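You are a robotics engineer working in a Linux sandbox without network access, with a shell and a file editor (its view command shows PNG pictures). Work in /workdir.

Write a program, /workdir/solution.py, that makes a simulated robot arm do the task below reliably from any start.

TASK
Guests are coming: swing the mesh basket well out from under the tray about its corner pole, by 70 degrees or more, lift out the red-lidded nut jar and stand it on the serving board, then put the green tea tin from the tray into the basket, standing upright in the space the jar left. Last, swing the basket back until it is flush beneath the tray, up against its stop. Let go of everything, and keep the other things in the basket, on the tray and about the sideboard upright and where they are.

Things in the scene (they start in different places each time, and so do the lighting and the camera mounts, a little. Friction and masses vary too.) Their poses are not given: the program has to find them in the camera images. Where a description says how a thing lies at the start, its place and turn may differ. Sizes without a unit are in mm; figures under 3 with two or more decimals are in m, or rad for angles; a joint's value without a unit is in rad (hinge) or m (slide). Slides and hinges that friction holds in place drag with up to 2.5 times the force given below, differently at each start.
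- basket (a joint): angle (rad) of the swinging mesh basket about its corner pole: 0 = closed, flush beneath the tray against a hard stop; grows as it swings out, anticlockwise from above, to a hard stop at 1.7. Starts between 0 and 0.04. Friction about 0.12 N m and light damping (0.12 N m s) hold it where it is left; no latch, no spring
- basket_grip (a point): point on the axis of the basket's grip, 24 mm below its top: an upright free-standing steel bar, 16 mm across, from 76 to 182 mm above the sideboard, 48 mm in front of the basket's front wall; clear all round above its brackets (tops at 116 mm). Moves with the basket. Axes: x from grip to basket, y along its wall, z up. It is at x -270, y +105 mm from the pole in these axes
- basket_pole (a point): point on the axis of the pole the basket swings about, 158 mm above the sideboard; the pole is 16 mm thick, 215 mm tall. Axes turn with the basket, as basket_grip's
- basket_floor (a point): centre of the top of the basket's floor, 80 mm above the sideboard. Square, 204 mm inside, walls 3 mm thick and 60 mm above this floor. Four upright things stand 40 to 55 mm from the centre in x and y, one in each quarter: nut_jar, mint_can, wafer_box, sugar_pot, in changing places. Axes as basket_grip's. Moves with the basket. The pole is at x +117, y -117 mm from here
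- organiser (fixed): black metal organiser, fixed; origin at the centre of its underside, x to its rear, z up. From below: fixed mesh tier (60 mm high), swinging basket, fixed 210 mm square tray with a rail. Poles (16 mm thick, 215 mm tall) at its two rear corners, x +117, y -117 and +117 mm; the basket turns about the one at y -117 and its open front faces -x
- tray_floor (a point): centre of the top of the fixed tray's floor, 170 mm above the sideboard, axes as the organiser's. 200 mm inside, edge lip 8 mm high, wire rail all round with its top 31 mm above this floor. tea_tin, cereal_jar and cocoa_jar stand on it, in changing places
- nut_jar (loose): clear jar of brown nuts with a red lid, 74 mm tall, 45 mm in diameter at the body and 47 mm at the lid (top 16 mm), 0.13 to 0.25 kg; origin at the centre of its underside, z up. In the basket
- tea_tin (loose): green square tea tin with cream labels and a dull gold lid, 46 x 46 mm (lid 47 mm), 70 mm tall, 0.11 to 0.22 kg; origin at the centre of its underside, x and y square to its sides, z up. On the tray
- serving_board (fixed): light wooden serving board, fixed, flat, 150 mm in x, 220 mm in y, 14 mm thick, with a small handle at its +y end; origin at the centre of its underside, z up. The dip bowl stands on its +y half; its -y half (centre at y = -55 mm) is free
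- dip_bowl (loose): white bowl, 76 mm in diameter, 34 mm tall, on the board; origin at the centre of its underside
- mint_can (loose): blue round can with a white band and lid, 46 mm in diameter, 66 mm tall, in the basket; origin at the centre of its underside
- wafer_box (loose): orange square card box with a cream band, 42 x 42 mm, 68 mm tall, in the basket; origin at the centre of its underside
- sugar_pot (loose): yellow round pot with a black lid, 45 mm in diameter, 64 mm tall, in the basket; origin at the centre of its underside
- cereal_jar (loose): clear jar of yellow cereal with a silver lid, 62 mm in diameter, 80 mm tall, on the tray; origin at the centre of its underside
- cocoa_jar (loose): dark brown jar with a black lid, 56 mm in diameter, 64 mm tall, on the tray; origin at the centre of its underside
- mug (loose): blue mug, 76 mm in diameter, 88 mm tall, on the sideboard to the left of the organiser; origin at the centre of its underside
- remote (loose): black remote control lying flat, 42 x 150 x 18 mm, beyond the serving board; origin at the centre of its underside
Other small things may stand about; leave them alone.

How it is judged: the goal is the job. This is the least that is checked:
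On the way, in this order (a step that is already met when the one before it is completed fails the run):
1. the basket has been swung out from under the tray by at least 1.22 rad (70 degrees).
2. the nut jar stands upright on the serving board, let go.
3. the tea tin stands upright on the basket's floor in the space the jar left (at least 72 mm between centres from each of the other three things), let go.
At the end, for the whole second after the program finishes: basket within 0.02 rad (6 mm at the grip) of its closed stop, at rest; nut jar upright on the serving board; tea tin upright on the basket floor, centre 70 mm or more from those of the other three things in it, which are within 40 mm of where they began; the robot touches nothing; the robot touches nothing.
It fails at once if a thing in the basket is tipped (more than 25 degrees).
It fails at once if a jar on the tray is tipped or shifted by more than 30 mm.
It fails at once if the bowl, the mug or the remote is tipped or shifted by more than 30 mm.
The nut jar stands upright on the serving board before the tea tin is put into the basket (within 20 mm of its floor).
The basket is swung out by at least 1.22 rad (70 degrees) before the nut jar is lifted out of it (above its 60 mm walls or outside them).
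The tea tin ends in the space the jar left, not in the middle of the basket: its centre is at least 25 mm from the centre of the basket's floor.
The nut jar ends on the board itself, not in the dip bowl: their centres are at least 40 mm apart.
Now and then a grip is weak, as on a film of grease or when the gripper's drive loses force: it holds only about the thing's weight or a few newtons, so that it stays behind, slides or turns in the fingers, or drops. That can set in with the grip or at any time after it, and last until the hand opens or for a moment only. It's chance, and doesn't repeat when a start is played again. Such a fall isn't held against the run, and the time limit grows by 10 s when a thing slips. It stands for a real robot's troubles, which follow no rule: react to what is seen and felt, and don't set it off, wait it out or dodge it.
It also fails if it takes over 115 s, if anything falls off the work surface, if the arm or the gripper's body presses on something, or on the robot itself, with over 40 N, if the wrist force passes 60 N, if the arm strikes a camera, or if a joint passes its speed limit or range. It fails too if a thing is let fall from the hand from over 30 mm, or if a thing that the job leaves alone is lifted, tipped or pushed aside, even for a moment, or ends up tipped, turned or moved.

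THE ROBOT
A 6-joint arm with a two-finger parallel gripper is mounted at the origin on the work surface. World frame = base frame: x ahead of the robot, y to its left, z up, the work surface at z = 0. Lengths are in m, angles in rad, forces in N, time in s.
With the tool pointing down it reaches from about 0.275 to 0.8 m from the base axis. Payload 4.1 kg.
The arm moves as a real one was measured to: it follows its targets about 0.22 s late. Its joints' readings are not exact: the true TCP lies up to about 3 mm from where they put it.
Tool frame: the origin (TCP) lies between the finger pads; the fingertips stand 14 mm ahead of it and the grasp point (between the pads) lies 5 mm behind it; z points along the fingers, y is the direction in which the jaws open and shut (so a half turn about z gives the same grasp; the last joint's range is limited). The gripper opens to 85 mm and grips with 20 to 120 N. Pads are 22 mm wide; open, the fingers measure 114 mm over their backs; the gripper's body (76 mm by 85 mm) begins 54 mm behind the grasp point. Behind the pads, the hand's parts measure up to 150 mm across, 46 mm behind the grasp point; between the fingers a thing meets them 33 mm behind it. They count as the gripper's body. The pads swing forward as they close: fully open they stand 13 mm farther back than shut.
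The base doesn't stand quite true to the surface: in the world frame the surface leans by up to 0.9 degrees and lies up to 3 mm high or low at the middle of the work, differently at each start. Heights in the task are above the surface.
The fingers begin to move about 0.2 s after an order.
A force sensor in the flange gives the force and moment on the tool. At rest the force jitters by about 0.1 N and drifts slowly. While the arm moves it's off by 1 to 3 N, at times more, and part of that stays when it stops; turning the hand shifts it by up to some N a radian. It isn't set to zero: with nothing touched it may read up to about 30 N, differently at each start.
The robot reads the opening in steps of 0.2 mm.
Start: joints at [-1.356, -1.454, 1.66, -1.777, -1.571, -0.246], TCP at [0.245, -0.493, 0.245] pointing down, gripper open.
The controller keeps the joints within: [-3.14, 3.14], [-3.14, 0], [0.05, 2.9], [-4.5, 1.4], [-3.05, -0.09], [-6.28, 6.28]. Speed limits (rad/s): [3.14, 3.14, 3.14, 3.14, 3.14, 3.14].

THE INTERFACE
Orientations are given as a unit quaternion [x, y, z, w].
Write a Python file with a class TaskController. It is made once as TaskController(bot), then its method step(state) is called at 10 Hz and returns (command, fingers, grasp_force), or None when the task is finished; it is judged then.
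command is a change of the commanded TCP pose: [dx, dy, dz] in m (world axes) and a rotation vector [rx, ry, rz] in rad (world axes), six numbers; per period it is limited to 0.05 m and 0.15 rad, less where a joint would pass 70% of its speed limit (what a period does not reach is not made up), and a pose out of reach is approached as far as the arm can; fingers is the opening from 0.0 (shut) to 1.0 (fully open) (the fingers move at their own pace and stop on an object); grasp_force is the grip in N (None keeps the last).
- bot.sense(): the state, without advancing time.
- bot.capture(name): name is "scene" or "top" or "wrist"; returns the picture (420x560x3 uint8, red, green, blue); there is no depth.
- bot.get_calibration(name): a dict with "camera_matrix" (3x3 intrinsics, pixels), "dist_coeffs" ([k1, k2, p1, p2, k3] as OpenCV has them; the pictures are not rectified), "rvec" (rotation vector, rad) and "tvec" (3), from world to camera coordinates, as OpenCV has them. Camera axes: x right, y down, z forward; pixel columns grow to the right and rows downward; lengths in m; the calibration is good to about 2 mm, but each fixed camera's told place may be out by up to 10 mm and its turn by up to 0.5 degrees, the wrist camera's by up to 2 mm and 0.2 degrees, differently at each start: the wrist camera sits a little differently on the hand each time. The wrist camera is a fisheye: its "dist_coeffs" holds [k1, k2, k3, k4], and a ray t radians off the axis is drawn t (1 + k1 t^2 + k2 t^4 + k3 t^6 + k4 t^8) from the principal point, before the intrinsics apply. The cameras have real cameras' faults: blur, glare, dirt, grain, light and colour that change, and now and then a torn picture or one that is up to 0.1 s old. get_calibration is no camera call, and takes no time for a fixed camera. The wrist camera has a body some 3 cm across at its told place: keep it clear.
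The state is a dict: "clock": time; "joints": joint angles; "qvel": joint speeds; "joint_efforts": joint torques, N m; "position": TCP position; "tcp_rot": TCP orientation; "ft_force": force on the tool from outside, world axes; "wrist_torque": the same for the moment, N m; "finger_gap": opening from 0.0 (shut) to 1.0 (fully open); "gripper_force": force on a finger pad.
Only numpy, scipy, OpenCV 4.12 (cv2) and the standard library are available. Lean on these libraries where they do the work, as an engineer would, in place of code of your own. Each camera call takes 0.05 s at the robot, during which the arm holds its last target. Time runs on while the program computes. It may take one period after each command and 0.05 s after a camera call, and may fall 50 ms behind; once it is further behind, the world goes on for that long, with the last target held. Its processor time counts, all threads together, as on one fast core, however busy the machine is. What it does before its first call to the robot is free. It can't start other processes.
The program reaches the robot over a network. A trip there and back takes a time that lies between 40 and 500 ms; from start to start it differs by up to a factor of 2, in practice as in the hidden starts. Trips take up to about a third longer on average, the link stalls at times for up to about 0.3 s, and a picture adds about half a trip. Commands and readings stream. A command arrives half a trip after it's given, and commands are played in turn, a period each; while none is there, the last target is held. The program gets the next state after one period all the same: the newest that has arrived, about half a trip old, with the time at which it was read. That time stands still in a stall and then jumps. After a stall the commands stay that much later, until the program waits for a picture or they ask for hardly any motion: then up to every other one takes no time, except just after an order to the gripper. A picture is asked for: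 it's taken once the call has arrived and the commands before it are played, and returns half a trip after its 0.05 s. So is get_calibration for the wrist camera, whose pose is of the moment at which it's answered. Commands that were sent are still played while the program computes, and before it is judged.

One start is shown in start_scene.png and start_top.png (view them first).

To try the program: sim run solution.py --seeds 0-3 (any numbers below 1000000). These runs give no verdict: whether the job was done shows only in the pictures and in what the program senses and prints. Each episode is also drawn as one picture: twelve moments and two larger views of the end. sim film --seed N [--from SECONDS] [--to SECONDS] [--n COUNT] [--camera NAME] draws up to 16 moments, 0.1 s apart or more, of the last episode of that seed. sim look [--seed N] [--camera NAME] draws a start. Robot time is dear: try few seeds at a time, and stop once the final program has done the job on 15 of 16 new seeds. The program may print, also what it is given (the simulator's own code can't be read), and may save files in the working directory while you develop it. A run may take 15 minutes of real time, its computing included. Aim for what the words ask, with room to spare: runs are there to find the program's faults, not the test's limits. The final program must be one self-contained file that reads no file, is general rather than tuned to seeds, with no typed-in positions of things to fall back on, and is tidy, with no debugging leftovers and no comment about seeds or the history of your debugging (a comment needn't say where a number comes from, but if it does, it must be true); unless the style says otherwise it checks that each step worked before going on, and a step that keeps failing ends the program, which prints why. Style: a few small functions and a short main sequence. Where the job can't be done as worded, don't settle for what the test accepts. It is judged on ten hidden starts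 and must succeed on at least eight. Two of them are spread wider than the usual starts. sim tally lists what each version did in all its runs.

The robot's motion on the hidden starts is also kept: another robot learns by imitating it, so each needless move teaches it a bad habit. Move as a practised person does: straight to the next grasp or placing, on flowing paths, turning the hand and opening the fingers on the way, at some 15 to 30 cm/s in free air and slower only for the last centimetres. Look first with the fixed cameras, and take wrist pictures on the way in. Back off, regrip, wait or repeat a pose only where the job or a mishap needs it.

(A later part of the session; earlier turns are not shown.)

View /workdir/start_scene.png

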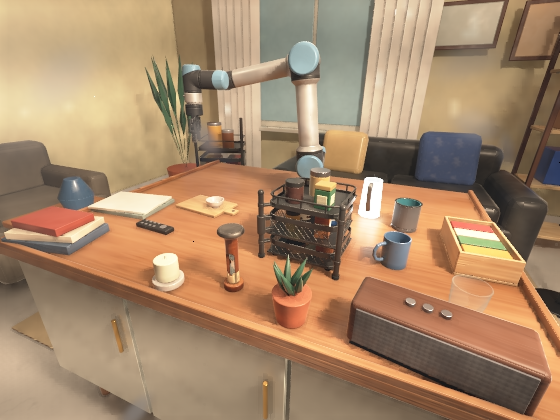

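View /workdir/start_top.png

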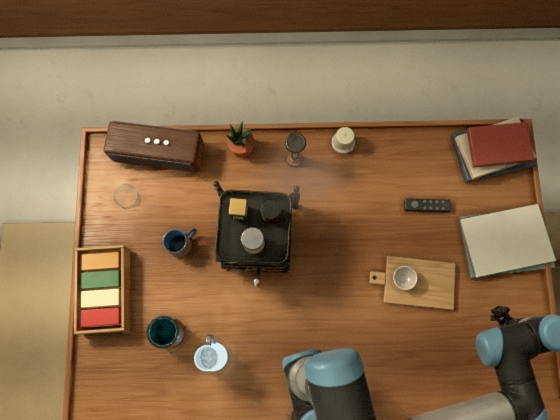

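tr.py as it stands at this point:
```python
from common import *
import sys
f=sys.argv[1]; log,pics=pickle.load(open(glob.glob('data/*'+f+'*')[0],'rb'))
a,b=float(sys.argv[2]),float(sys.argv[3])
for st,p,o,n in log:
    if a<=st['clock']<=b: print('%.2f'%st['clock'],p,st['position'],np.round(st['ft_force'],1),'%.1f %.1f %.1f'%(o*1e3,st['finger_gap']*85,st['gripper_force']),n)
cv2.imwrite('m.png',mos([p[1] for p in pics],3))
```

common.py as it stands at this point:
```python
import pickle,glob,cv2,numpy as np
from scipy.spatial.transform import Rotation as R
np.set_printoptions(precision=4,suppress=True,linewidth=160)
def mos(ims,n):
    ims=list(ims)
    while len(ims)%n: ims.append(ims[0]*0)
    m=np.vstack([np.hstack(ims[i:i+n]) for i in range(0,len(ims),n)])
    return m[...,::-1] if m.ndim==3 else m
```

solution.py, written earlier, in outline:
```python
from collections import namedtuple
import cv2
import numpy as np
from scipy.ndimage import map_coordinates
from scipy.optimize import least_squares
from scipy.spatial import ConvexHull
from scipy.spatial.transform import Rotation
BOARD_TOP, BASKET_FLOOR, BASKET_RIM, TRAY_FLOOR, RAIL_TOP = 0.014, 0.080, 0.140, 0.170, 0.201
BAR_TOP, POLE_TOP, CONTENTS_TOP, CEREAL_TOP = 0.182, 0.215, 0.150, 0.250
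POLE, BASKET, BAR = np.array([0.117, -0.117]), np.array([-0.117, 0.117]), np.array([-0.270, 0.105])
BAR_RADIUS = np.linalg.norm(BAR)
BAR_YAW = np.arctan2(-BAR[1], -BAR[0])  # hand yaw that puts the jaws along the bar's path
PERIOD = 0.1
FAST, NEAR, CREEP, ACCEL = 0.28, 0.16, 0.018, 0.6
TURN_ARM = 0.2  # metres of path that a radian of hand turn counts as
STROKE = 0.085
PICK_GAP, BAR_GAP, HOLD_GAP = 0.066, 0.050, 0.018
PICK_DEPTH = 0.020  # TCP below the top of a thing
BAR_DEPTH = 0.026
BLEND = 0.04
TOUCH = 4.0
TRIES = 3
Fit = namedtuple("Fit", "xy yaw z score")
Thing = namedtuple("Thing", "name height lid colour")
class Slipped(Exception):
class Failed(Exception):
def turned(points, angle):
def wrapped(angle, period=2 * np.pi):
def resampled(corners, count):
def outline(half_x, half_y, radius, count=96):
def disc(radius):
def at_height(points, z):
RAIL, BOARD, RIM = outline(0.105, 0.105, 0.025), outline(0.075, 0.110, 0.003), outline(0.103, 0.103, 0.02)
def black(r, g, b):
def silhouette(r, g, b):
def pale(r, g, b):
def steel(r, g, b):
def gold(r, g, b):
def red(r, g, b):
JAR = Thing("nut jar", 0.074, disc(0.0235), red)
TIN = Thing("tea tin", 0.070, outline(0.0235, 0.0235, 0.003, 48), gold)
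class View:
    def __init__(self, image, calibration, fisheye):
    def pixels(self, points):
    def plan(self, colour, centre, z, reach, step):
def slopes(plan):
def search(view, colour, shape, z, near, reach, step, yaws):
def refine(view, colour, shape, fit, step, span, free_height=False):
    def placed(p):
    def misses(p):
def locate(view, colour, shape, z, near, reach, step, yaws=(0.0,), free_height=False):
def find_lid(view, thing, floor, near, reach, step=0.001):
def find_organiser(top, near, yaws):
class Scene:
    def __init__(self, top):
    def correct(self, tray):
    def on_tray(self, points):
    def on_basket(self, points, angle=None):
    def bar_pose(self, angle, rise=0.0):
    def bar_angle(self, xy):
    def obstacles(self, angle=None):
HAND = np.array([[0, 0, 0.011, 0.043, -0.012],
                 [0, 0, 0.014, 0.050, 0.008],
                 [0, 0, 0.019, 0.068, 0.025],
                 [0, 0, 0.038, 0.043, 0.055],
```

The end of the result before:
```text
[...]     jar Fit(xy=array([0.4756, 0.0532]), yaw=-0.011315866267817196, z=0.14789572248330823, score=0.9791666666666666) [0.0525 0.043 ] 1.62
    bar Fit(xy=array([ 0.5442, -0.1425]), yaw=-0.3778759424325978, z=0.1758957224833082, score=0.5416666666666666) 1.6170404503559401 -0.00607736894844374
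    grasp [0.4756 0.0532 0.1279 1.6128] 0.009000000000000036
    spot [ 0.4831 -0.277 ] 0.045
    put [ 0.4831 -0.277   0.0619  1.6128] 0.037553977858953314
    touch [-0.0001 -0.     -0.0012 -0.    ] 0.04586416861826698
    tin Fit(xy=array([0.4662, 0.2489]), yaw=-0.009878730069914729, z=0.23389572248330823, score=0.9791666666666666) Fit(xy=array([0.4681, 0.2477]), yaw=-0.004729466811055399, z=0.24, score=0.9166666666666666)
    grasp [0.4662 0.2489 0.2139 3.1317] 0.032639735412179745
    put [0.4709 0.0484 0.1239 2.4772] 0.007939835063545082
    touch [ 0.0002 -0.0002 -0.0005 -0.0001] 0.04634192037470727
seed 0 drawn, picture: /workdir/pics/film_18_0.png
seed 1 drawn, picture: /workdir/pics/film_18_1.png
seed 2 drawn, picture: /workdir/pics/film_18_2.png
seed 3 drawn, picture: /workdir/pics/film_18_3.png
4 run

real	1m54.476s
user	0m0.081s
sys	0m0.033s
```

```bash
cd /workdir; for f in 9c16 0108 cfa6; do echo $f; python3 tr.py $f 0 99 | grep -A5 -B1 -e 'feel' | cut -c1-150 | sed 's/\[[^]]*\]/&/' ; done
```

View /workdir/pics/film_18_3.png

```text
9c16
17.17 [ 0.4831 -0.277   0.0709  1.6128] [ 0.4834 -0.2773  0.1374] [-0.3 -1.4 -3.5] 0.0 45.9 31.0 put/holding
17.26 [ 0.4831 -0.277   0.0709  1.6128] [ 0.4834 -0.2773  0.1227] [-0.7 -3.1 -3.6] 0.0 45.9 31.0 put/feel
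17.34 [ 0.4831 -0.277   0.0709  1.6128] [ 0.4834 -0.2773  0.1095] [-1.4 -2.5 -2.3] 0.0 45.9 31.0 put/feel
17.45 [ 0.4831 -0.277   0.0709  1.6128] [ 0.4833 -0.2772  0.0937] [-0.7 -2.6 -3.5] 0.0 45.9 31.0 put/feel
17.56 [ 0.4831 -0.277   0.0709  1.6128] [ 0.4831 -0.277   0.0819] [-1.7 -2.2 -2.1] 0.0 45.9 31.0 put/feel
17.67 [ 0.4831 -0.277   0.0693  1.6128] [ 0.4831 -0.277   0.0753] [-0.5 -2.9 -2.2] 0.0 45.9 31.0 put/feel
17.76 [ 0.4831 -0.277   0.0675  1.6128] [ 0.483  -0.2769  0.0727] [-0.2 -2.1 -1.9] 0.0 45.9 31.0 put/feel
17.86 [ 0.4831 -0.277   0.0657  1.6128] [ 0.483  -0.2769  0.0715] [-1.  -2.  -1.8] 0.0 45.9 31.0 put/feel
17.97 [ 0.4831 -0.277   0.065   1.6128] [ 0.483  -0.2769  0.071 ] [-0.7 -2.3 -1.5] 0.0 45.9 31.0 put/feel
18.07 [ 0.4831 -0.277   0.0643  1.6128] [ 0.483  -0.2769  0.0703] [-1.1 -2.7 -1.4] 0.0 45.9 31.0 put/feel
18.16 [ 0.4831 -0.277   0.0632  1.6128] [ 0.4831 -0.2769  0.0692] [-0.6 -3.  -1.3] 0.0 45.9 31.0 put/feel
18.27 [ 0.4831 -0.277   0.0616  1.6128] [ 0.483  -0.2769  0.0676] [-0.5 -2.  -1.8] 0.0 45.9 31.0 put/feel
18.34 [ 0.4831 -0.277   0.0605  1.6128] [ 0.483  -0.2769  0.0665] [-0.5 -1.9 -1.5] 0.0 45.9 31.0 put/feel
18.47 [ 0.4831 -0.277   0.0592  1.6128] [ 0.483  -0.2769  0.0652] [-1.  -2.3 -2. ] 0.0 45.9 31.0 put/feel
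18.57 [ 0.4831 -0.277   0.0583  1.6128] [ 0.483  -0.2769  0.0643] [-0.5 -2.2 -1.5] 0.0 45.9 31.0 put/feel
18.67 [ 0.4831 -0.277   0.0571  1.6128] [ 0.483  -0.2769  0.0631] [-1.1 -1.7 -1.8] 0.0 45.9 31.0 put/feel
18.74 [ 0.4831 -0.277   0.0561  1.6128] [ 0.483  -0.2769  0.0621] [-1. -2. -2.] 0.0 45.9 31.0 put/feel
18.87 [ 0.4831 -0.277   0.0561  1.6128] [ 0.4831 -0.277   0.0607] [-4.6 -1.9  8.3] 66.0 45.9 31.7 put/let_go/hold
18.97 [ 0.4831 -0.277   0.0561  1.6128] [ 0.4832 -0.2776  0.0605] [-11.3   1.6  24.8] 66.0 45.9 32.8 put/let_go/hold
19.07 [ 0.4831 -0.277   0.0561  1.6128] [ 0.4834 -0.2779  0.0602] [-14.7   3.5  33.5] 66.0 45.9 33.8 put/let_go/hold
19.17 [ 0.4831 -0.277   0.0595  1.6128] [ 0.4836 -0.2781  0.0595] [-15.9   2.9  40.4] 66.0 45.9 34.4 move
19.27 [ 0.4831 -0.277   0.0675  1.6128] [ 0.4837 -0.2782  0.0591] [-11.7   0.5  32. ] 66.0 45.9 33.9 move
--
27.86 [0.4709 0.0484 0.1329 2.4772] [0.4715 0.0484 0.2019] [ 0.4 -3.2 -1.2] 0.0 46.3 32.0 put/holding
27.98 [0.4709 0.0484 0.1329 2.4772] [0.4715 0.0484 0.1833] [ 1.4 -4.4 -2. ] 0.0 46.3 32.0 put/feel
28.07 [0.4709 0.0484 0.1329 2.4772] [0.4714 0.0484 0.1676] [ 1.1 -4.  -1.9] 0.0 46.3 32.0 put/feel
28.17 [0.4709 0.0484 0.1329 2.4772] [0.4713 0.0484 0.1546] [ 1.3 -3.7 -2.5] 0.0 46.3 32.0 put/feel
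28.27 [0.4709 0.0484 0.1329 2.4772] [0.471  0.0484 0.1432] [ 0.2 -3.6 -2. ] 0.0 46.3 32.0 put/feel
28.38 [0.4709 0.0484 0.1313 2.4772] [0.4709 0.0484 0.1373] [ 0.3 -3.4 -1.2] 0.0 46.3 32.0 put/feel
28.48 [0.4709 0.0484 0.1295 2.4772] [0.4709 0.0485 0.1347] [ 0.2 -3.  -1.4] 0.0 46.3 32.0 put/feel
28.57 [0.4709 0.0484 0.1277 2.4772] [0.4709 0.0485 0.1335] [ 0.9 -3.1 -1.4] 0.0 46.3 32.0 put/feel
28.67 [0.4709 0.0484 0.1271 2.4772] [0.4709 0.0485 0.1331] [ 0.3 -3.4 -1.1] 0.0 46.3 32.0 put/feel
28.77 [0.4709 0.0484 0.1265 2.4772] [0.4709 0.0485 0.1325] [ 0.5 -3.2 -0.7] 0.0 46.3 32.0 put/feel
28.88 [0.4709 0.0484 0.1252 2.4772] [0.4709 0.0485 0.1312] [ 0.6 -3.1 -1.2] 0.0 46.3 32.0 put/feel
28.97 [0.4709 0.0484 0.1238 2.4772] [0.4709 0.0485 0.1298] [ 0.5 -3.7 -1.6] 0.0 46.3 32.0 put/feel
29.07 [0.4709 0.0484 0.1225 2.4772] [0.4708 0.0485 0.1285] [ 0.5 -3.6 -1. ] 0.0 46.3 32.0 put/feel
29.18 [0.4709 0.0484 0.1214 2.4772] [0.4709 0.0485 0.1274] [ 0.3 -3.3 -1.4] 0.0 46.3 32.0 put/feel
29.27 [0.4709 0.0484 0.1204 2.4772] [0.4709 0.0485 0.1264] [ 0.3 -3.7 -0.9] 0.0 46.3 32.0 put/feel
29.38 [0.4709 0.0484 0.1192 2.4772] [0.4709 0.0485 0.1252] [ 0.4 -3.4 -0.6] 0.0 46.3 32.0 put/feel
29.48 [0.4709 0.0484 0.118  2.4772] [0.4709 0.0485 0.124 ] [ 0.4 -3.2 -1.2] 0.0 46.3 32.0 put/feel
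29.57 [0.4709 0.0484 0.118  2.4772] [0.4712 0.0482 0.1234] [-7.4 -5.  19.8] 66.0 46.3 33.9 put/let_go/hold
0108
17.43 [ 0.3707 -0.3599  0.0743  1.7251] [ 0.3709 -0.3603  0.1404] [-6.3  6.8 -5.2] 0.0 45.9 31.1 put/holding
17.53 [ 0.3707 -0.3599  0.0743  1.7251] [ 0.3709 -0.3603  0.1235] [-4.8  8.4 -4.3] 0.0 45.9 31.1 put/feel
17.63 [ 0.3707 -0.3599  0.0743  1.7251] [ 0.3709 -0.3603  0.108 ] [-6.2  7.  -4.5] 0.0 45.9 31.1 put/feel
17.73 [ 0.3707 -0.3599  0.0743  1.7251] [ 0.3708 -0.3601  0.0943] [-5.1  8.3 -4.5] 0.0 45.9 31.1 put/feel
17.84 [ 0.3707 -0.3599  0.0743  1.7251] [ 0.3706 -0.3599  0.0836] [-5.4  8.  -4.6] 0.0 45.9 31.1 put/feel
17.93 [ 0.3707 -0.3599  0.0729  1.7251] [ 0.3706 -0.3599  0.0789] [-5.5  7.6 -4.5] 0.0 45.9 31.1 put/feel
18.03 [ 0.3707 -0.3599  0.0711  1.7251] [ 0.3706 -0.3598  0.0759] [-5.7  7.6 -4.2] 0.0 45.9 31.1 put/feel
18.13 [ 0.3707 -0.3599  0.0693  1.7251] [ 0.3706 -0.3598  0.0748] [-5.7  7.5 -4. ] 0.0 45.9 31.1 put/feel
18.23 [ 0.3707 -0.3599  0.0684  1.7251] [ 0.3706 -0.3598  0.0744] [-5.7  7.1 -3.7] 0.0 45.9 31.1 put/feel
18.32 [ 0.3707 -0.3599  0.0679  1.7251] [ 0.3706 -0.3598  0.0739] [-5.5  7.2 -4. ] 0.0 45.9 31.1 put/feel
18.41 [ 0.3707 -0.3599  0.067   1.7251] [ 0.3706 -0.3598  0.073 ] [-5.3  6.9 -3.8] 0.0 45.9 31.1 put/feel
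18.53 [ 0.3707 -0.3599  0.0652  1.7251] [ 0.3706 -0.3598  0.0711] [-5.9  7.4 -3.4] 0.0 45.9 31.1 put/feel
18.63 [ 0.3707 -0.3599  0.0637  1.7251] [ 0.3706 -0.3598  0.0697] [-5.4  7.6 -4.1] 0.0 45.9 31.1 put/feel
18.73 [ 0.3707 -0.3599  0.0627  1.7251] [ 0.3706 -0.3598  0.0687] [-5.5  6.7 -4.1] 0.0 45.9 31.1 put/feel
18.81 [ 0.3707 -0.3599  0.0627  1.7251] [ 0.3706 -0.3598  0.0681] [-5.1  6.9 -0. ] 66.0 45.9 31.4 put/let_go/hold
18.93 [ 0.3707 -0.3599  0.0627  1.7251] [ 0.3709 -0.3604  0.0677] [-6.9 11.3 15.5] 66.0 45.9 32.2 put/let_go/hold
19.03 [ 0.3707 -0.3599  0.0627  1.7251] [ 0.3712 -0.3607  0.0671] [-12.9  16.3  34.7] 66.0 45.9 33.9 put/let_go/hold
19.12 [ 0.3707 -0.3599  0.0663  1.7251] [ 0.3712 -0.361   0.0661] [-7.4 13.  27.1] 66.0 45.9 33.8 move
19.23 [ 0.3707 -0.3599  0.0747  1.7251] [ 0.3713 -0.3612  0.0656] [-11.9  14.1  31.7] 66.0 45.9 34.7 move
--
28.08 [0.5293 0.0267 0.1363 0.937 ] [0.5297 0.0266 0.2089] [ 0.4  7.2 -2.9] 0.0 46.3 37.5 put/holding
28.20 [0.5293 0.0267 0.1363 0.937 ] [0.5297 0.0266 0.1907] [-0.6  7.8 -3.4] 0.0 46.3 37.5 put/feel
28.28 [0.5293 0.0267 0.1363 0.937 ] [0.5297 0.0266 0.1777] [-0.1  5.9 -3. ] 0.0 46.3 37.5 put/feel
28.35 [0.5293 0.0267 0.1363 0.937 ] [0.5297 0.0266 0.1676] [ 0.6  6.6 -3.8] 0.0 46.3 37.5 put/feel
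28.49 [0.5293 0.0267 0.1363 0.937 ] [0.5294 0.0267 0.15  ] [ 0.9  6.9 -3.1] 0.0 46.3 37.5 put/feel
28.58 [0.5293 0.0267 0.1363 0.937 ] [0.5293 0.0267 0.1429] [ 0.   6.5 -3.6] 0.0 46.3 37.5 put/feel
28.68 [0.5293 0.0267 0.1345 0.937 ] [0.5292 0.0267 0.139 ] [-0.5  7.5 -3.7] 0.0 46.3 37.5 put/feel
28.79 [0.5293 0.0267 0.1327 0.937 ] [0.5292 0.0267 0.1372] [-0.1  7.1 -3. ] 0.0 46.3 37.5 put/feel
28.88 [0.5293 0.0267 0.1309 0.937 ] [0.5292 0.0267 0.1366] [-0.3  6.9 -3.1] 0.0 46.3 37.5 put/feel
28.99 [0.5293 0.0267 0.1303 0.937 ] [0.5292 0.0267 0.1363] [-0.2  7.3 -3.3] 0.0 46.3 37.5 put/feel
29.09 [0.5293 0.0267 0.13   0.937 ] [0.5292 0.0267 0.136 ] [-0.1  7.2 -3.3] 0.0 46.3 37.5 put/feel
29.19 [0.5293 0.0267 0.1289 0.937 ] [0.5292 0.0267 0.1349] [-0.5  7.3 -3.3] 0.0 46.3 37.5 put/feel
29.29 [0.5293 0.0267 0.1275 0.937 ] [0.5292 0.0267 0.1335] [-0.9  6.8 -3.1] 0.0 46.3 37.5 put/feel
29.38 [0.5293 0.0267 0.1262 0.937 ] [0.5292 0.0267 0.1322] [-0.6  7.7 -2.9] 0.0 46.3 37.5 put/feel
29.49 [0.5293 0.0267 0.1262 0.937 ] [0.5293 0.0266 0.1313] [-5.9  6.3 10.5] 66.0 46.3 39.0 put/let_go/hold
29.59 [0.5293 0.0267 0.1262 0.937 ] [0.5295 0.0265 0.1312] [-8.8  4.5 20.5] 66.0 46.3 40.0 put/let_go/hold
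29.69 [0.5293 0.0267 0.1262 0.937 ] [0.5298 0.0262 0.1309] [-7.4  2.3 25.2] 66.0 46.3 40.8 put/let_go/hold
29.79 [0.5293 0.0267 0.1292 0.937 ] [0.5304 0.0261 0.1304] [-6.1  2.6 32.2] 66.0 46.3 41.7 take_bar/hop/move
29.89 [0.5293 0.0267 0.1379 0.937 ] [0.5307 0.0259 0.13  ] [-12.4   1.6  45. ] 66.0 46.3 43.1 take_bar/hop/move
--
34.69 [ 0.3984  0.1916  0.1533 -0.2387] [0.3926 0.1223 0.1534] [ 2.3 -0.  -1.4] 18.0 17.9 0.6 swing
34.78 [ 0.3984  0.1916  0.1533 -0.2387] [0.393  0.141  0.1534] [ 2.1 -0.2 -2.7] 18.0 17.9 0.6 feel
34.89 [ 0.3984  0.1916  0.1533 -0.2387] [0.3944 0.1601 0.1534] [ 4.4 -1.4 -3.2] 18.0 17.9 0.5 feel
34.99 [ 0.3984  0.1916  0.1533 -0.2387] [0.3959 0.1736 0.1534] [ 3.6 -1.  -1.3] 18.0 17.9 0.4 feel
35.08 [ 0.3984  0.1916  0.1533 -0.2387] [0.3971 0.1821 0.1534] [ 4.3 -0.7 -2. ] 18.0 17.9 0.4 feel
35.18 [ 0.3984  0.1916  0.1533 -0.2387] [0.3978 0.1874 0.1533] [ 3.5 -0.9 -2.2] 18.0 17.9 0.4 feel
35.27 [ 0.3984  0.1916  0.1533 -0.2387] [0.3982 0.1897 0.1533] [ 3.5 -0.4 -1.9] 18.0 17.9 0.5 feel
35.39 [ 0.3987  0.1926  0.1533 -0.2424] [0.3983 0.1909 0.1533] [ 3.8 -0.5 -2.2] 18.0 17.9 0.5 feel
35.49 [ 0.3988  0.193   0.1533 -0.2437] [0.3984 0.1913 0.1533] [ 3.5 -1.1 -1.8] 18.0 17.9 0.5 feel
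35.60 [ 0.3988  0.1932  0.1533 -0.2443] [0.3984 0.1914 0.1533] [ 3.7 -1.  -1.7] 18.0 17.9 0.5 feel
35.69 [ 0.3988  0.1932  0.1533 -0.2445] [0.3984 0.1915 0.1533] [ 3.5 -0.9 -1.9] 18.0 17.9 0.5 feel
35.80 [ 0.3989  0.1936  0.1533 -0.2456] [0.3985 0.1918 0.1533] [ 3.4 -0.6 -1.8] 18.0 17.9 0.5 feel
35.88 [ 0.399   0.194   0.1533 -0.2471] [0.3986 0.1922 0.1533] [ 3.7 -0.5 -1.9] 18.0 17.9 0.5 feel
35.99 [ 0.3992  0.1944  0.1533 -0.2487] [0.3987 0.1927 0.1533] [ 3.2 -1.  -1.3] 18.0 17.9 0.5 feel
36.09 [ 0.3992  0.1947  0.1533 -0.2496] [0.3988 0.1929 0.1533] [ 3.3 -0.8 -2.1] 18.0 17.9 0.5 feel
36.20 [ 0.3993  0.1949  0.1533 -0.2504] [0.3989 0.1932 0.1533] [ 2.8 -0.8 -1.8] 18.0 17.9 0.5 feel
36.29 [ 0.3994  0.1952  0.1533 -0.2513] [0.3989 0.1934 0.1533] [ 3.2 -0.3 -1.4] 18.0 17.9 0.5 feel
36.39 [ 0.3995  0.1955  0.1533 -0.2526] [0.399  0.1938 0.1533] [ 3.4 -1.2 -1.6] 18.0 17.9 0.5 feel
36.49 [ 0.3995  0.1959  0.1533 -0.2539] [0.3991 0.1941 0.1533] [ 3.2 -0.8 -1.7] 18.0 17.9 0.5 feel
36.59 [ 0.3996  0.1962  0.1533 -0.255 ] [0.3992 0.1944 0.1533] [ 2.9 -1.  -2.2] 18.0 17.9 0.5 feel
36.69 [ 0.3997  0.1964  0.1533 -0.2559] [0.3992 0.1947 0.1533] [ 2.8 -2.1 -1.2] 18.0 17.9 1.0 feel
36.77 [ 0.3997  0.1965  0.1533 -0.2562] [0.3993 0.1948 0.1532] [ 1.9 -3.7 -0.5] 18.0 17.9 2.1 feel
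36.88 [ 0.3997  0.1965  0.1533 -0.2562] [0.3993 0.1949 0.1532] [ 0.  -6.9  1.5] 50.0 17.9 3.8 let_go/hold
36.99 [ 0.3997  0.1965  0.1533 -0.2562] [0.3994 0.195  0.1532] [ -2.1 -10.7   3. ] 50.0 17.9 5.8 let_go/hold
37.09 [ 0.3997  0.1965  0.1533 -0.2562] [0.3994 0.1951 0.1532] [ -3.6 -14.    4.7] 50.0 18.2 7.4 let_go/hold
37.19 [ 0.3997  0.1965  0.1561 -0.2562] [0.3994 0.1951 0.1532] [ -4.9 -15.6   5.4] 50.0 18.2 8.6 move
37.30 [ 0.3997  0.1965  0.1647 -0.2562] [0.3994 0.1952 0.1532] [ -5.7 -17.    5.8] 50.0 18.2 9.3 move
cfa6
17.89 [ 0.355  -0.4013  0.0769  0.7904] [ 0.3552 -0.4016  0.1545] [ -8.8  -4.8 -10. ] 0.0 45.9 31.1 put/holding
18.01 [ 0.355  -0.4013  0.0769  0.7904] [ 0.3552 -0.4016  0.1363] [-10.1  -6.  -10.5] 0.0 45.9 31.1 put/feel
18.10 [ 0.355  -0.4013  0.0769  0.7904] [ 0.3552 -0.4016  0.122 ] [-10.4  -7.1 -10.1] 0.0 45.9 31.1 put/feel
18.21 [ 0.355  -0.4013  0.0769  0.7904] [ 0.3551 -0.4016  0.1057] [-10.6  -7.2 -11. ] 0.0 45.9 31.1 put/feel
18.31 [ 0.355  -0.4013  0.0769  0.7904] [ 0.355  -0.4014  0.0931] [ -9.5  -7.1 -10.2] 0.0 45.9 31.1 put/feel
18.39 [ 0.355  -0.4013  0.0769  0.7904] [ 0.3549 -0.4013  0.0855] [-9.2 -6.4 -9.8] 0.0 45.9 31.1 put/feel
18.48 [ 0.355  -0.4013  0.0751  0.7904] [ 0.3549 -0.4012  0.0809] [ -9.4  -7.1 -10.8] 0.0 45.9 31.1 put/feel
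18.60 [ 0.355  -0.4013  0.0733  0.7904] [ 0.3549 -0.4011  0.0781] [-10.   -6.4 -10. ] 0.0 45.9 31.1 put/feel
18.69 [ 0.355  -0.4013  0.0715  0.7904] [ 0.3549 -0.4011  0.0773] [ -9.7  -6.5 -10.2] 0.0 45.9 31.1 put/feel
18.80 [ 0.355  -0.4013  0.0709  0.7904] [ 0.3549 -0.4012  0.0769] [ -9.6  -6.4 -10.5] 0.0 45.9 31.1 put/feel
18.89 [ 0.355  -0.4013  0.0708  0.7904] [ 0.3549 -0.4012  0.0768] [-9.2 -6.5 -9.8] 0.0 45.9 31.1 put/feel
19.01 [ 0.355  -0.4013  0.0698  0.7904] [ 0.3549 -0.4012  0.0758] [ -9.7  -6.9 -10.4] 0.0 45.9 31.1 put/feel
19.10 [ 0.355  -0.4013  0.0686  0.7904] [ 0.3549 -0.4012  0.0746] [-9.2 -6.7 -9.8] 0.0 45.9 31.1 put/feel
19.20 [ 0.355  -0.4013  0.067   0.7904] [ 0.3549 -0.4012  0.073 ] [-9.7 -6.6 -9.7] 0.0 45.9 31.1 put/feel
19.31 [ 0.355  -0.4013  0.0658  0.7904] [ 0.3549 -0.4011  0.0718] [ -9.8  -6.6 -10.3] 0.0 45.9 31.1 put/feel
19.38 [ 0.355  -0.4013  0.0652  0.7904] [ 0.3549 -0.4011  0.0712] [ -9.8  -6.5 -10.1] 0.0 45.9 31.1 put/feel
19.51 [ 0.355  -0.4013  0.0643  0.7904] [ 0.3549 -0.4012  0.0703] [-9.3 -6.8 -9.9] 0.0 45.9 31.1 put/feel
19.60 [ 0.355  -0.4013  0.0634  0.7904] [ 0.3549 -0.4012  0.0694] [ -9.   -6.2 -10. ] 0.0 45.9 31.1 put/feel
19.71 [ 0.355  -0.4013  0.0621  0.7904] [ 0.3549 -0.4012  0.0681] [-9.6 -6.6 -9.5] 0.0 45.9 31.1 put/feel
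19.80 [ 0.355  -0.4013  0.0609  0.7904] [ 0.3549 -0.4012  0.0669] [-9.5 -6.2 -9.9] 0.0 45.9 31.1 put/feel
19.91 [ 0.355  -0.4013  0.0598  0.7904] [ 0.3549 -0.4012  0.0658] [-9.5 -6.7 -9.9] 0.0 45.9 31.1 put/feel
20.00 [ 0.355  -0.4013  0.0598  0.7904] [ 0.3549 -0.4012  0.065 ] [-11.1  -5.   -3.7] 66.0 45.9 31.5 put/let_go/hold
20.10 [ 0.355  -0.4013  0.0598  0.7904] [ 0.3549 -0.4015  0.0648] [-14.9  -0.9  10.1] 66.0 45.9 32.5 put/let_go/hold
20.20 [ 0.355  -0.4013  0.0598  0.7904] [ 0.3551 -0.4019  0.0645] [-18.5   4.3  26.3] 66.0 45.9 33.8 put/let_go/hold
20.31 [ 0.355  -0.4013  0.0634  0.7904] [ 0.3552 -0.4022  0.0639] [-20.9   6.   25.8] 66.0 45.9 33.8 move
20.39 [ 0.355  -0.4013  0.0716  0.7904] [ 0.3552 -0.4022  0.0631] [-19.1   4.2  27.4] 66.0 45.9 34.6 move
--
29.62 [0.6306 0.0099 0.1389 0.7152] [0.631  0.01   0.2437] [-10.6  -4.1 -10.1] 0.0 46.3 32.2 put/holding
29.73 [0.6306 0.0099 0.1389 0.7152] [0.631  0.0099 0.2267] [-10.2  -5.3  -9.5] 0.0 46.3 32.2 put/feel
29.82 [0.6306 0.0099 0.1389 0.7152] [0.631  0.0099 0.2109] [-9.  -4.2 -8.5] 0.0 46.3 32.2 put/feel
29.92 [0.6306 0.0099 0.1389 0.7152] [0.631  0.0099 0.1965] [-8.9 -4.9 -9.8] 0.0 46.3 32.2 put/feel
30.01 [0.6306 0.0099 0.1389 0.7152] [0.631  0.0099 0.1821] [-9.1 -5.6 -9.9] 0.0 46.3 32.2 put/feel
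30.12 [0.6306 0.0099 0.1389 0.7152] [0.6309 0.0099 0.1647] [-10.1  -5.7  -8.1] 0.0 46.3 32.2 put/feel
30.15 [0.6306 0.0099 0.1389 0.7152] [0.6308 0.0099 0.1614] [-10.6  -6.2  -8.9] 0.0 46.3 32.2 put/feel
30.15 [0.6306 0.0099 0.1389 0.7152] [0.6308 0.0099 0.1614] [-10.6  -6.2  -8.9] 0.0 46.3 32.2 put/feel
30.42 [0.6306 0.0099 0.1371 0.7152] [0.6305 0.0099 0.1416] [-9.  -6.1 -9.3] 0.0 46.3 32.2 put/feel
30.51 [0.6306 0.0099 0.1353 0.7152] [0.6305 0.01   0.14  ] [-9.6 -5.8 -9.3] 0.0 46.3 32.2 put/feel
30.61 [0.6306 0.0099 0.1335 0.7152] [0.6305 0.01   0.1393] [-9.4 -6.  -8.9] 0.0 46.3 32.2 put/feel
30.73 [0.6306 0.0099 0.1329 0.7152] [0.6305 0.01   0.1389] [-9.5 -5.8 -8.7] 0.0 46.3 32.2 put/feel
30.82 [0.6306 0.0099 0.1323 0.7152] [0.6305 0.0099 0.1383] [-9.5 -6.  -8.5] 0.0 46.3 32.2 put/feel
30.93 [0.6306 0.0099 0.131  0.7152] [0.6305 0.01   0.137 ] [-9.6 -6.1 -8.5] 0.0 46.3 32.2 put/feel
31.02 [0.6306 0.0099 0.1296 0.7152] [0.6305 0.01   0.1356] [-9.5 -5.8 -9. ] 0.0 46.3 32.2 put/feel
31.12 [0.6306 0.0099 0.1281 0.7152] [0.6305 0.01   0.1341] [-9.6 -6.  -8.8] 0.0 46.3 32.2 put/feel
31.23 [0.6306 0.0099 0.1272 0.7152] [0.6305 0.01   0.1332] [-9.  -5.8 -8.8] 0.0 46.3 32.2 put/feel
31.32 [0.6306 0.0099 0.1263 0.7152] [0.6305 0.01   0.1323] [-9.1 -5.7 -9. ] 0.0 46.3 32.2 put/feel
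31.41 [0.6306 0.0099 0.1252 0.7152] [0.6305 0.01   0.1312] [-9.5 -5.7 -8.6] 0.0 46.3 32.2 put/feel
31.52 [0.6306 0.0099 0.1238 0.7152] [0.6305 0.01   0.1298] [-9.8 -5.8 -8.5] 0.0 46.3 32.2 put/feel
31.62 [0.6306 0.0099 0.1225 0.7152] [0.6305 0.01   0.1285] [-10.3  -5.7  -7.4] 0.0 46.3 32.3 put/feel
31.72 [0.6306 0.0099 0.1225 0.7152] [0.6307 0.0098 0.1282] [-12.9  -6.3   1.9] 66.0 46.3 32.9 put/let_go/hold
31.81 [0.6306 0.0099 0.1225 0.7152] [0.6311 0.0097 0.128 ] [-13.9  -6.8   9.1] 66.0 46.3 33.3 put/let_go/hold
31.82 [0.6306 0.0099 0.1225 0.7152] [0.6311 0.0097 0.1279] [-13.5  -7.    9.6] 66.0 46.3 33.3 put/let_go/hold
32.02 [0.6306 0.0099 0.1254 0.7152] [0.6319 0.0094 0.1272] [-17.6  -8.4  30.1] 66.0 46.3 34.6 take_bar/hop/move
32.12 [0.6306 0.0099 0.134  0.7152] [0.6321 0.0092 0.1271] [-20.7  -8.8  36.7] 66.0 46.3 35.2 take_bar/hop/move
--
37.06 [ 0.455   0.2149  0.1559 -0.5189] [0.4301 0.1487 0.1562] [-5.9  1.3 -7.8] 18.0 17.9 0.4 swing
37.15 [ 0.455   0.2149  0.1559 -0.5189] [0.4358 0.1672 0.1563] [-6.8  3.  -7.2] 18.0 17.9 0.4 feel
37.26 [ 0.455   0.2149  0.1559 -0.5189] [0.4424 0.1855 0.1562] [-4.7  2.9 -6.5] 18.0 17.9 0.3 feel
37.37 [ 0.455   0.2149  0.1559 -0.5189] [0.448  0.1991 0.1561] [-3.3  4.6 -6.3] 18.0 17.9 0.3 feel
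37.46 [ 0.455   0.2149  0.1559 -0.5189] [0.4512 0.2065 0.156 ] [-3.8  3.  -8.1] 18.0 17.9 0.2 feel
37.56 [ 0.455   0.2149  0.1559 -0.5189] [0.4533 0.2112 0.156 ] [-3.4  3.5 -8.1] 18.0 17.9 0.3 feel
37.67 [ 0.4551  0.215   0.1559 -0.5196] [0.4543 0.2134 0.1559] [-3.6  3.2 -7.4] 18.0 17.9 0.3 feel
37.77 [ 0.4555  0.2158  0.1559 -0.5228] [0.4547 0.2142 0.1559] [-4.   2.9 -7.7] 18.0 17.9 0.3 feel
37.86 [ 0.4557  0.2161  0.1559 -0.524 ] [0.4549 0.2146 0.1559] [-3.9  3.2 -7.6] 18.0 17.9 0.3 feel
37.96 [ 0.4558  0.2163  0.1559 -0.5246] [0.4549 0.2147 0.1559] [-3.3  3.1 -7.7] 18.0 17.9 0.3 feel
38.07 [ 0.4559  0.2164  0.1559 -0.525 ] [0.455  0.2148 0.1559] [-3.7  3.5 -7.8] 18.0 17.9 0.3 feel
38.16 [ 0.456   0.2166  0.1559 -0.526 ] [0.4551 0.2151 0.1559] [-3.6  3.1 -7.9] 18.0 17.9 0.3 feel
38.25 [ 0.4562  0.217   0.1559 -0.5275] [0.4554 0.2154 0.1559] [-3.7  3.  -7.7] 18.0 17.9 0.3 feel
38.33 [ 0.4564  0.2173  0.1559 -0.5288] [0.4555 0.2158 0.1559] [-3.   3.4 -7.8] 18.0 17.9 0.3 feel
38.47 [ 0.4566  0.2176  0.1559 -0.5301] [0.4557 0.2161 0.1559] [-3.6  3.4 -7.5] 18.0 17.9 0.3 feel
38.55 [ 0.4567  0.2178  0.1559 -0.5307] [0.4558 0.2163 0.1559] [-3.7  3.7 -7.4] 18.0 17.9 0.3 feel
38.65 [ 0.4569  0.218   0.1559 -0.5317] [0.4559 0.2165 0.1559] [-3.8  3.8 -7.9] 18.0 17.9 0.3 feel
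38.77 [ 0.4571  0.2184  0.1559 -0.5331] [0.4561 0.2168 0.1559] [-3.6  3.6 -7.6] 18.0 17.9 0.3 feel
38.86 [ 0.4572  0.2187  0.1559 -0.5342] [0.4563 0.2171 0.1559] [-4.1  3.6 -7.5] 18.0 17.9 0.3 feel
38.96 [ 0.4574  0.219   0.1559 -0.5354] [0.4565 0.2174 0.1559] [-3.3  4.1 -7.5] 18.0 17.9 0.3 feel
39.07 [ 0.4576  0.2192  0.1559 -0.5365] [0.4566 0.2177 0.1559] [-4.   4.  -7.4] 18.0 17.9 0.3 feel
39.16 [ 0.4577  0.2195  0.1559 -0.5374] [0.4568 0.2179 0.1559] [-4.1  4.1 -7.7] 18.0 17.9 0.3 feel
39.27 [ 0.4579  0.2198  0.1559 -0.5387] [0.457  0.2182 0.1559] [-4.2  4.1 -7.9] 18.0 17.9 0.3 feel
39.36 [ 0.4581  0.22    0.1559 -0.5397] [0.4571 0.2185 0.1559] [-4.1  4.3 -7.6] 18.0 17.9 0.3 feel
39.46 [ 0.4582  0.2203  0.1559 -0.5409] [0.4573 0.2188 0.1559] [-3.9  4.1 -7.4] 18.0 17.9 0.3 feel
39.56 [ 0.4584  0.2206  0.1559 -0.5419] [0.4575 0.2191 0.1559] [-3.9  3.9 -7.8] 18.0 17.9 0.3 feel
39.65 [ 0.4585  0.2208  0.1559 -0.5429] [0.4576 0.2193 0.1559] [-4.1  4.1 -7.6] 18.0 17.9 0.3 feel
39.77 [ 0.4587  0.221   0.1559 -0.5438] [0.4577 0.2195 0.1558] [-6.4  1.4 -6. ] 18.0 17.9 2.0 feel
39.87 [ 0.4587  0.221   0.1559 -0.5438] [0.4578 0.2196 0.1558] [-8.9 -1.4 -4.2] 50.0 17.9 3.8 let_go/hold
39.95 [ 0.4587  0.221   0.1559 -0.5438] [0.4578 0.2196 0.1558] [-10.8  -3.6  -2.7] 50.0 17.9 5.4 let_go/hold
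40.05 [ 0.4587  0.221   0.1559 -0.5438] [0.4579 0.2197 0.1558] [-13.7  -6.   -1.2] 50.0 17.9 7.1 let_go/hold
40.16 [ 0.4587  0.221   0.1588 -0.5438] [0.4579 0.2198 0.1558] [-16.   -9.    0.4] 50.0 18.2 8.9 move
40.26 [ 0.4587  0.221   0.1673 -0.5438] [0.458  0.2198 0.1558] [-17.4 -10.7   1.6] 50.0 18.2 10.0 move
```

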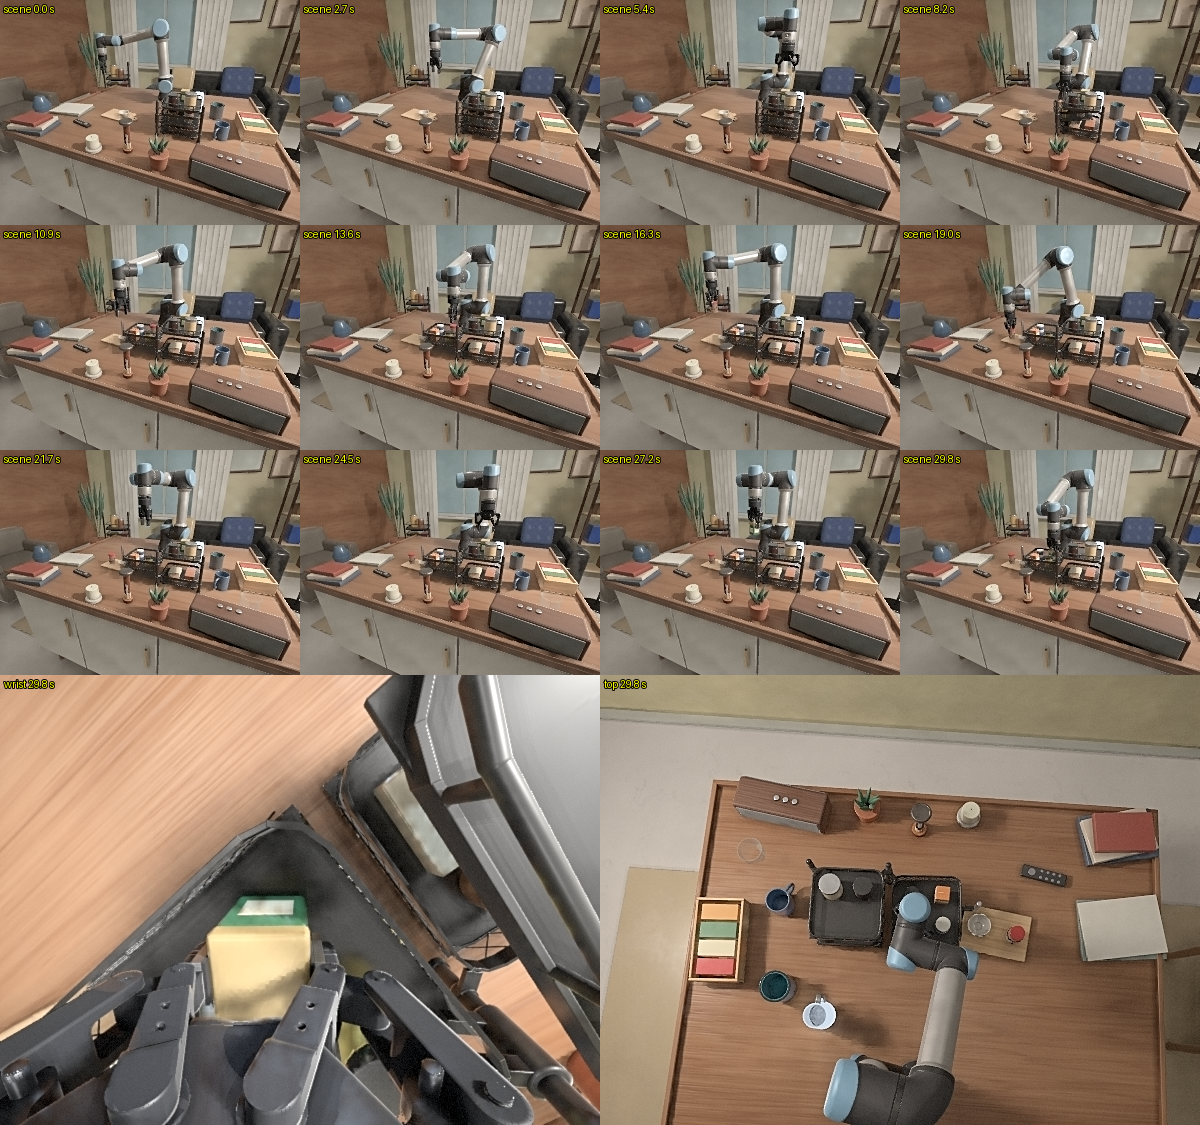

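```bash
cd /workdir; cat > an.py <<'E'
from common import *
import solution as S, io, contextlib
from solution import *
o=[]
def draw(v,im,shape,f,k=1,col=(0,255,0)):
    p=turned(shape,f.yaw)+f.xy
    for u in v.pixels(np.c_[p,p[:,0]*0+f.z]): cv2.circle(im,tuple(np.int32(((u+.5)*k-.5)*16)),12,col,-1,cv2.LINE_AA,4)
for f in sorted(glob.glob('data/run_218110*')):
    log,pics=pickle.load(open(f,'rb')); V=[View(p[1],p[2],p[0]=='wrist') for p in pics]
    sc=Scene(V[0]); r=sc.tray
    sc.correct(locate(V[1], silhouette, RAIL, RAIL_TOP, r.xy, 0.035, 0.0012,r.yaw + np.arange(-2, 3) * 0.03, free_height=True))
    sc.angle=1.62
    RIM=outline(.106,.106,.025)
    b=locate(V[2],silhouette,RIM,sc.level+BASKET_RIM,sc.on_basket(BASKET),.02,.0012,[sc.tray.yaw+1.62],True)
    print(f,b, 'ang',b.yaw-sc.tray.yaw,'dz',b.z-sc.level-BASKET_RIM,'off',turned(b.xy-sc.on_basket(BASKET),-b.yaw))
    bar=locate(V[2],steel,disc(.008),b.z+.042,sc.on_basket(BAR),.02,.0006); print('   bar in basket',turned(bar.xy-b.xy,-b.yaw),bar.score)
    print('   eye',V[2].eye,[ (p[0],round(p[3],2)) for p in pics])
    im=pics[2][1].copy(); draw(V[2],im,RIM,b); draw(V[2],im,disc(.008),bar); o+= [im]+[p[1] for p in pics[3:6]]; o+=[im*0]*(-len(o)%4)
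cv2.imwrite('m.png',mos(o,4))
E
python3 an.py
```

View /workdir/m.png

```text
data/run_218110_0108.pkl Fit(xy=array([ 0.585, -0.01 ]), yaw=np.float64(1.7186717644824079), z=np.float64(0.13132577099044007), score=np.float64(0.6393882984129075)) ang 1.5944705533812156 dz -0.00594349994684229 off [ 0.0023 -0.0005]
   bar in basket [-0.1543 -0.0137] 0.9166666666666666
   eye [ 0.6033 -0.0045  0.4253] [('top', 0.1), ('wrist', 4.97), ('wrist', 12.03), ('wrist', 23.62), ('top', 23.62), ('top', 31.89), ('wrist', 38.75)]
data/run_218110_47d6.pkl Fit(xy=array([0.5816, 0.0166]), yaw=np.float64(1.4551305010712436), z=np.float64(0.13470569297535467), score=np.float64(0.6041666666666666)) ang 1.5889493770688863 dz -0.002633310063087202 off [ 0.0082 -0.004 ]
   bar in basket [-0.1554 -0.0125] 0.9368934453749701
   eye [0.5964 0.0117 0.4254] [('top', 0.1), ('wrist', 5.1), ('wrist', 12.28), ('wrist', 24.39), ('top', 24.39), ('top', 33.02), ('wrist', 40.94)]
data/run_218110_9c16.pkl Fit(xy=array([0.5247, 0.0093]), yaw=np.float64(1.607221986596024), z=np.float64(0.13346110054375682), score=np.float64(0.6354166666666666)) ang 1.5953028425543947 dz -0.00043462193955140505 off [ 0.0057 -0.0031]
   bar in basket [-0.1525 -0.0139] 0.5625
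   eye [0.5409 0.0092 0.422 ] [('top', 0.1), ('wrist', 4.86), ('wrist', 12.17), ('wrist', 23.43), ('top', 23.43)]
data/run_218110_cfa6.pkl Fit(xy=array([ 0.5808, -0.0267]), yaw=np.float64(1.438987424600124), z=np.float64(0.13278727116060812), score=np.float64(0.6152529296036638)) ang 1.5949807023446851 dz -0.007109979063695759 off [ 0.0063 -0.0023]
   bar in basket [-0.1574 -0.013 ] 0.8958333333333334
   eye [ 0.5976 -0.0303  0.428 ] [('top', 0.11), ('wrist', 4.92), ('wrist', 12.01), ('wrist', 25.15), ('top', 25.15), ('top', 34.12), ('wrist', 41.76)]
```

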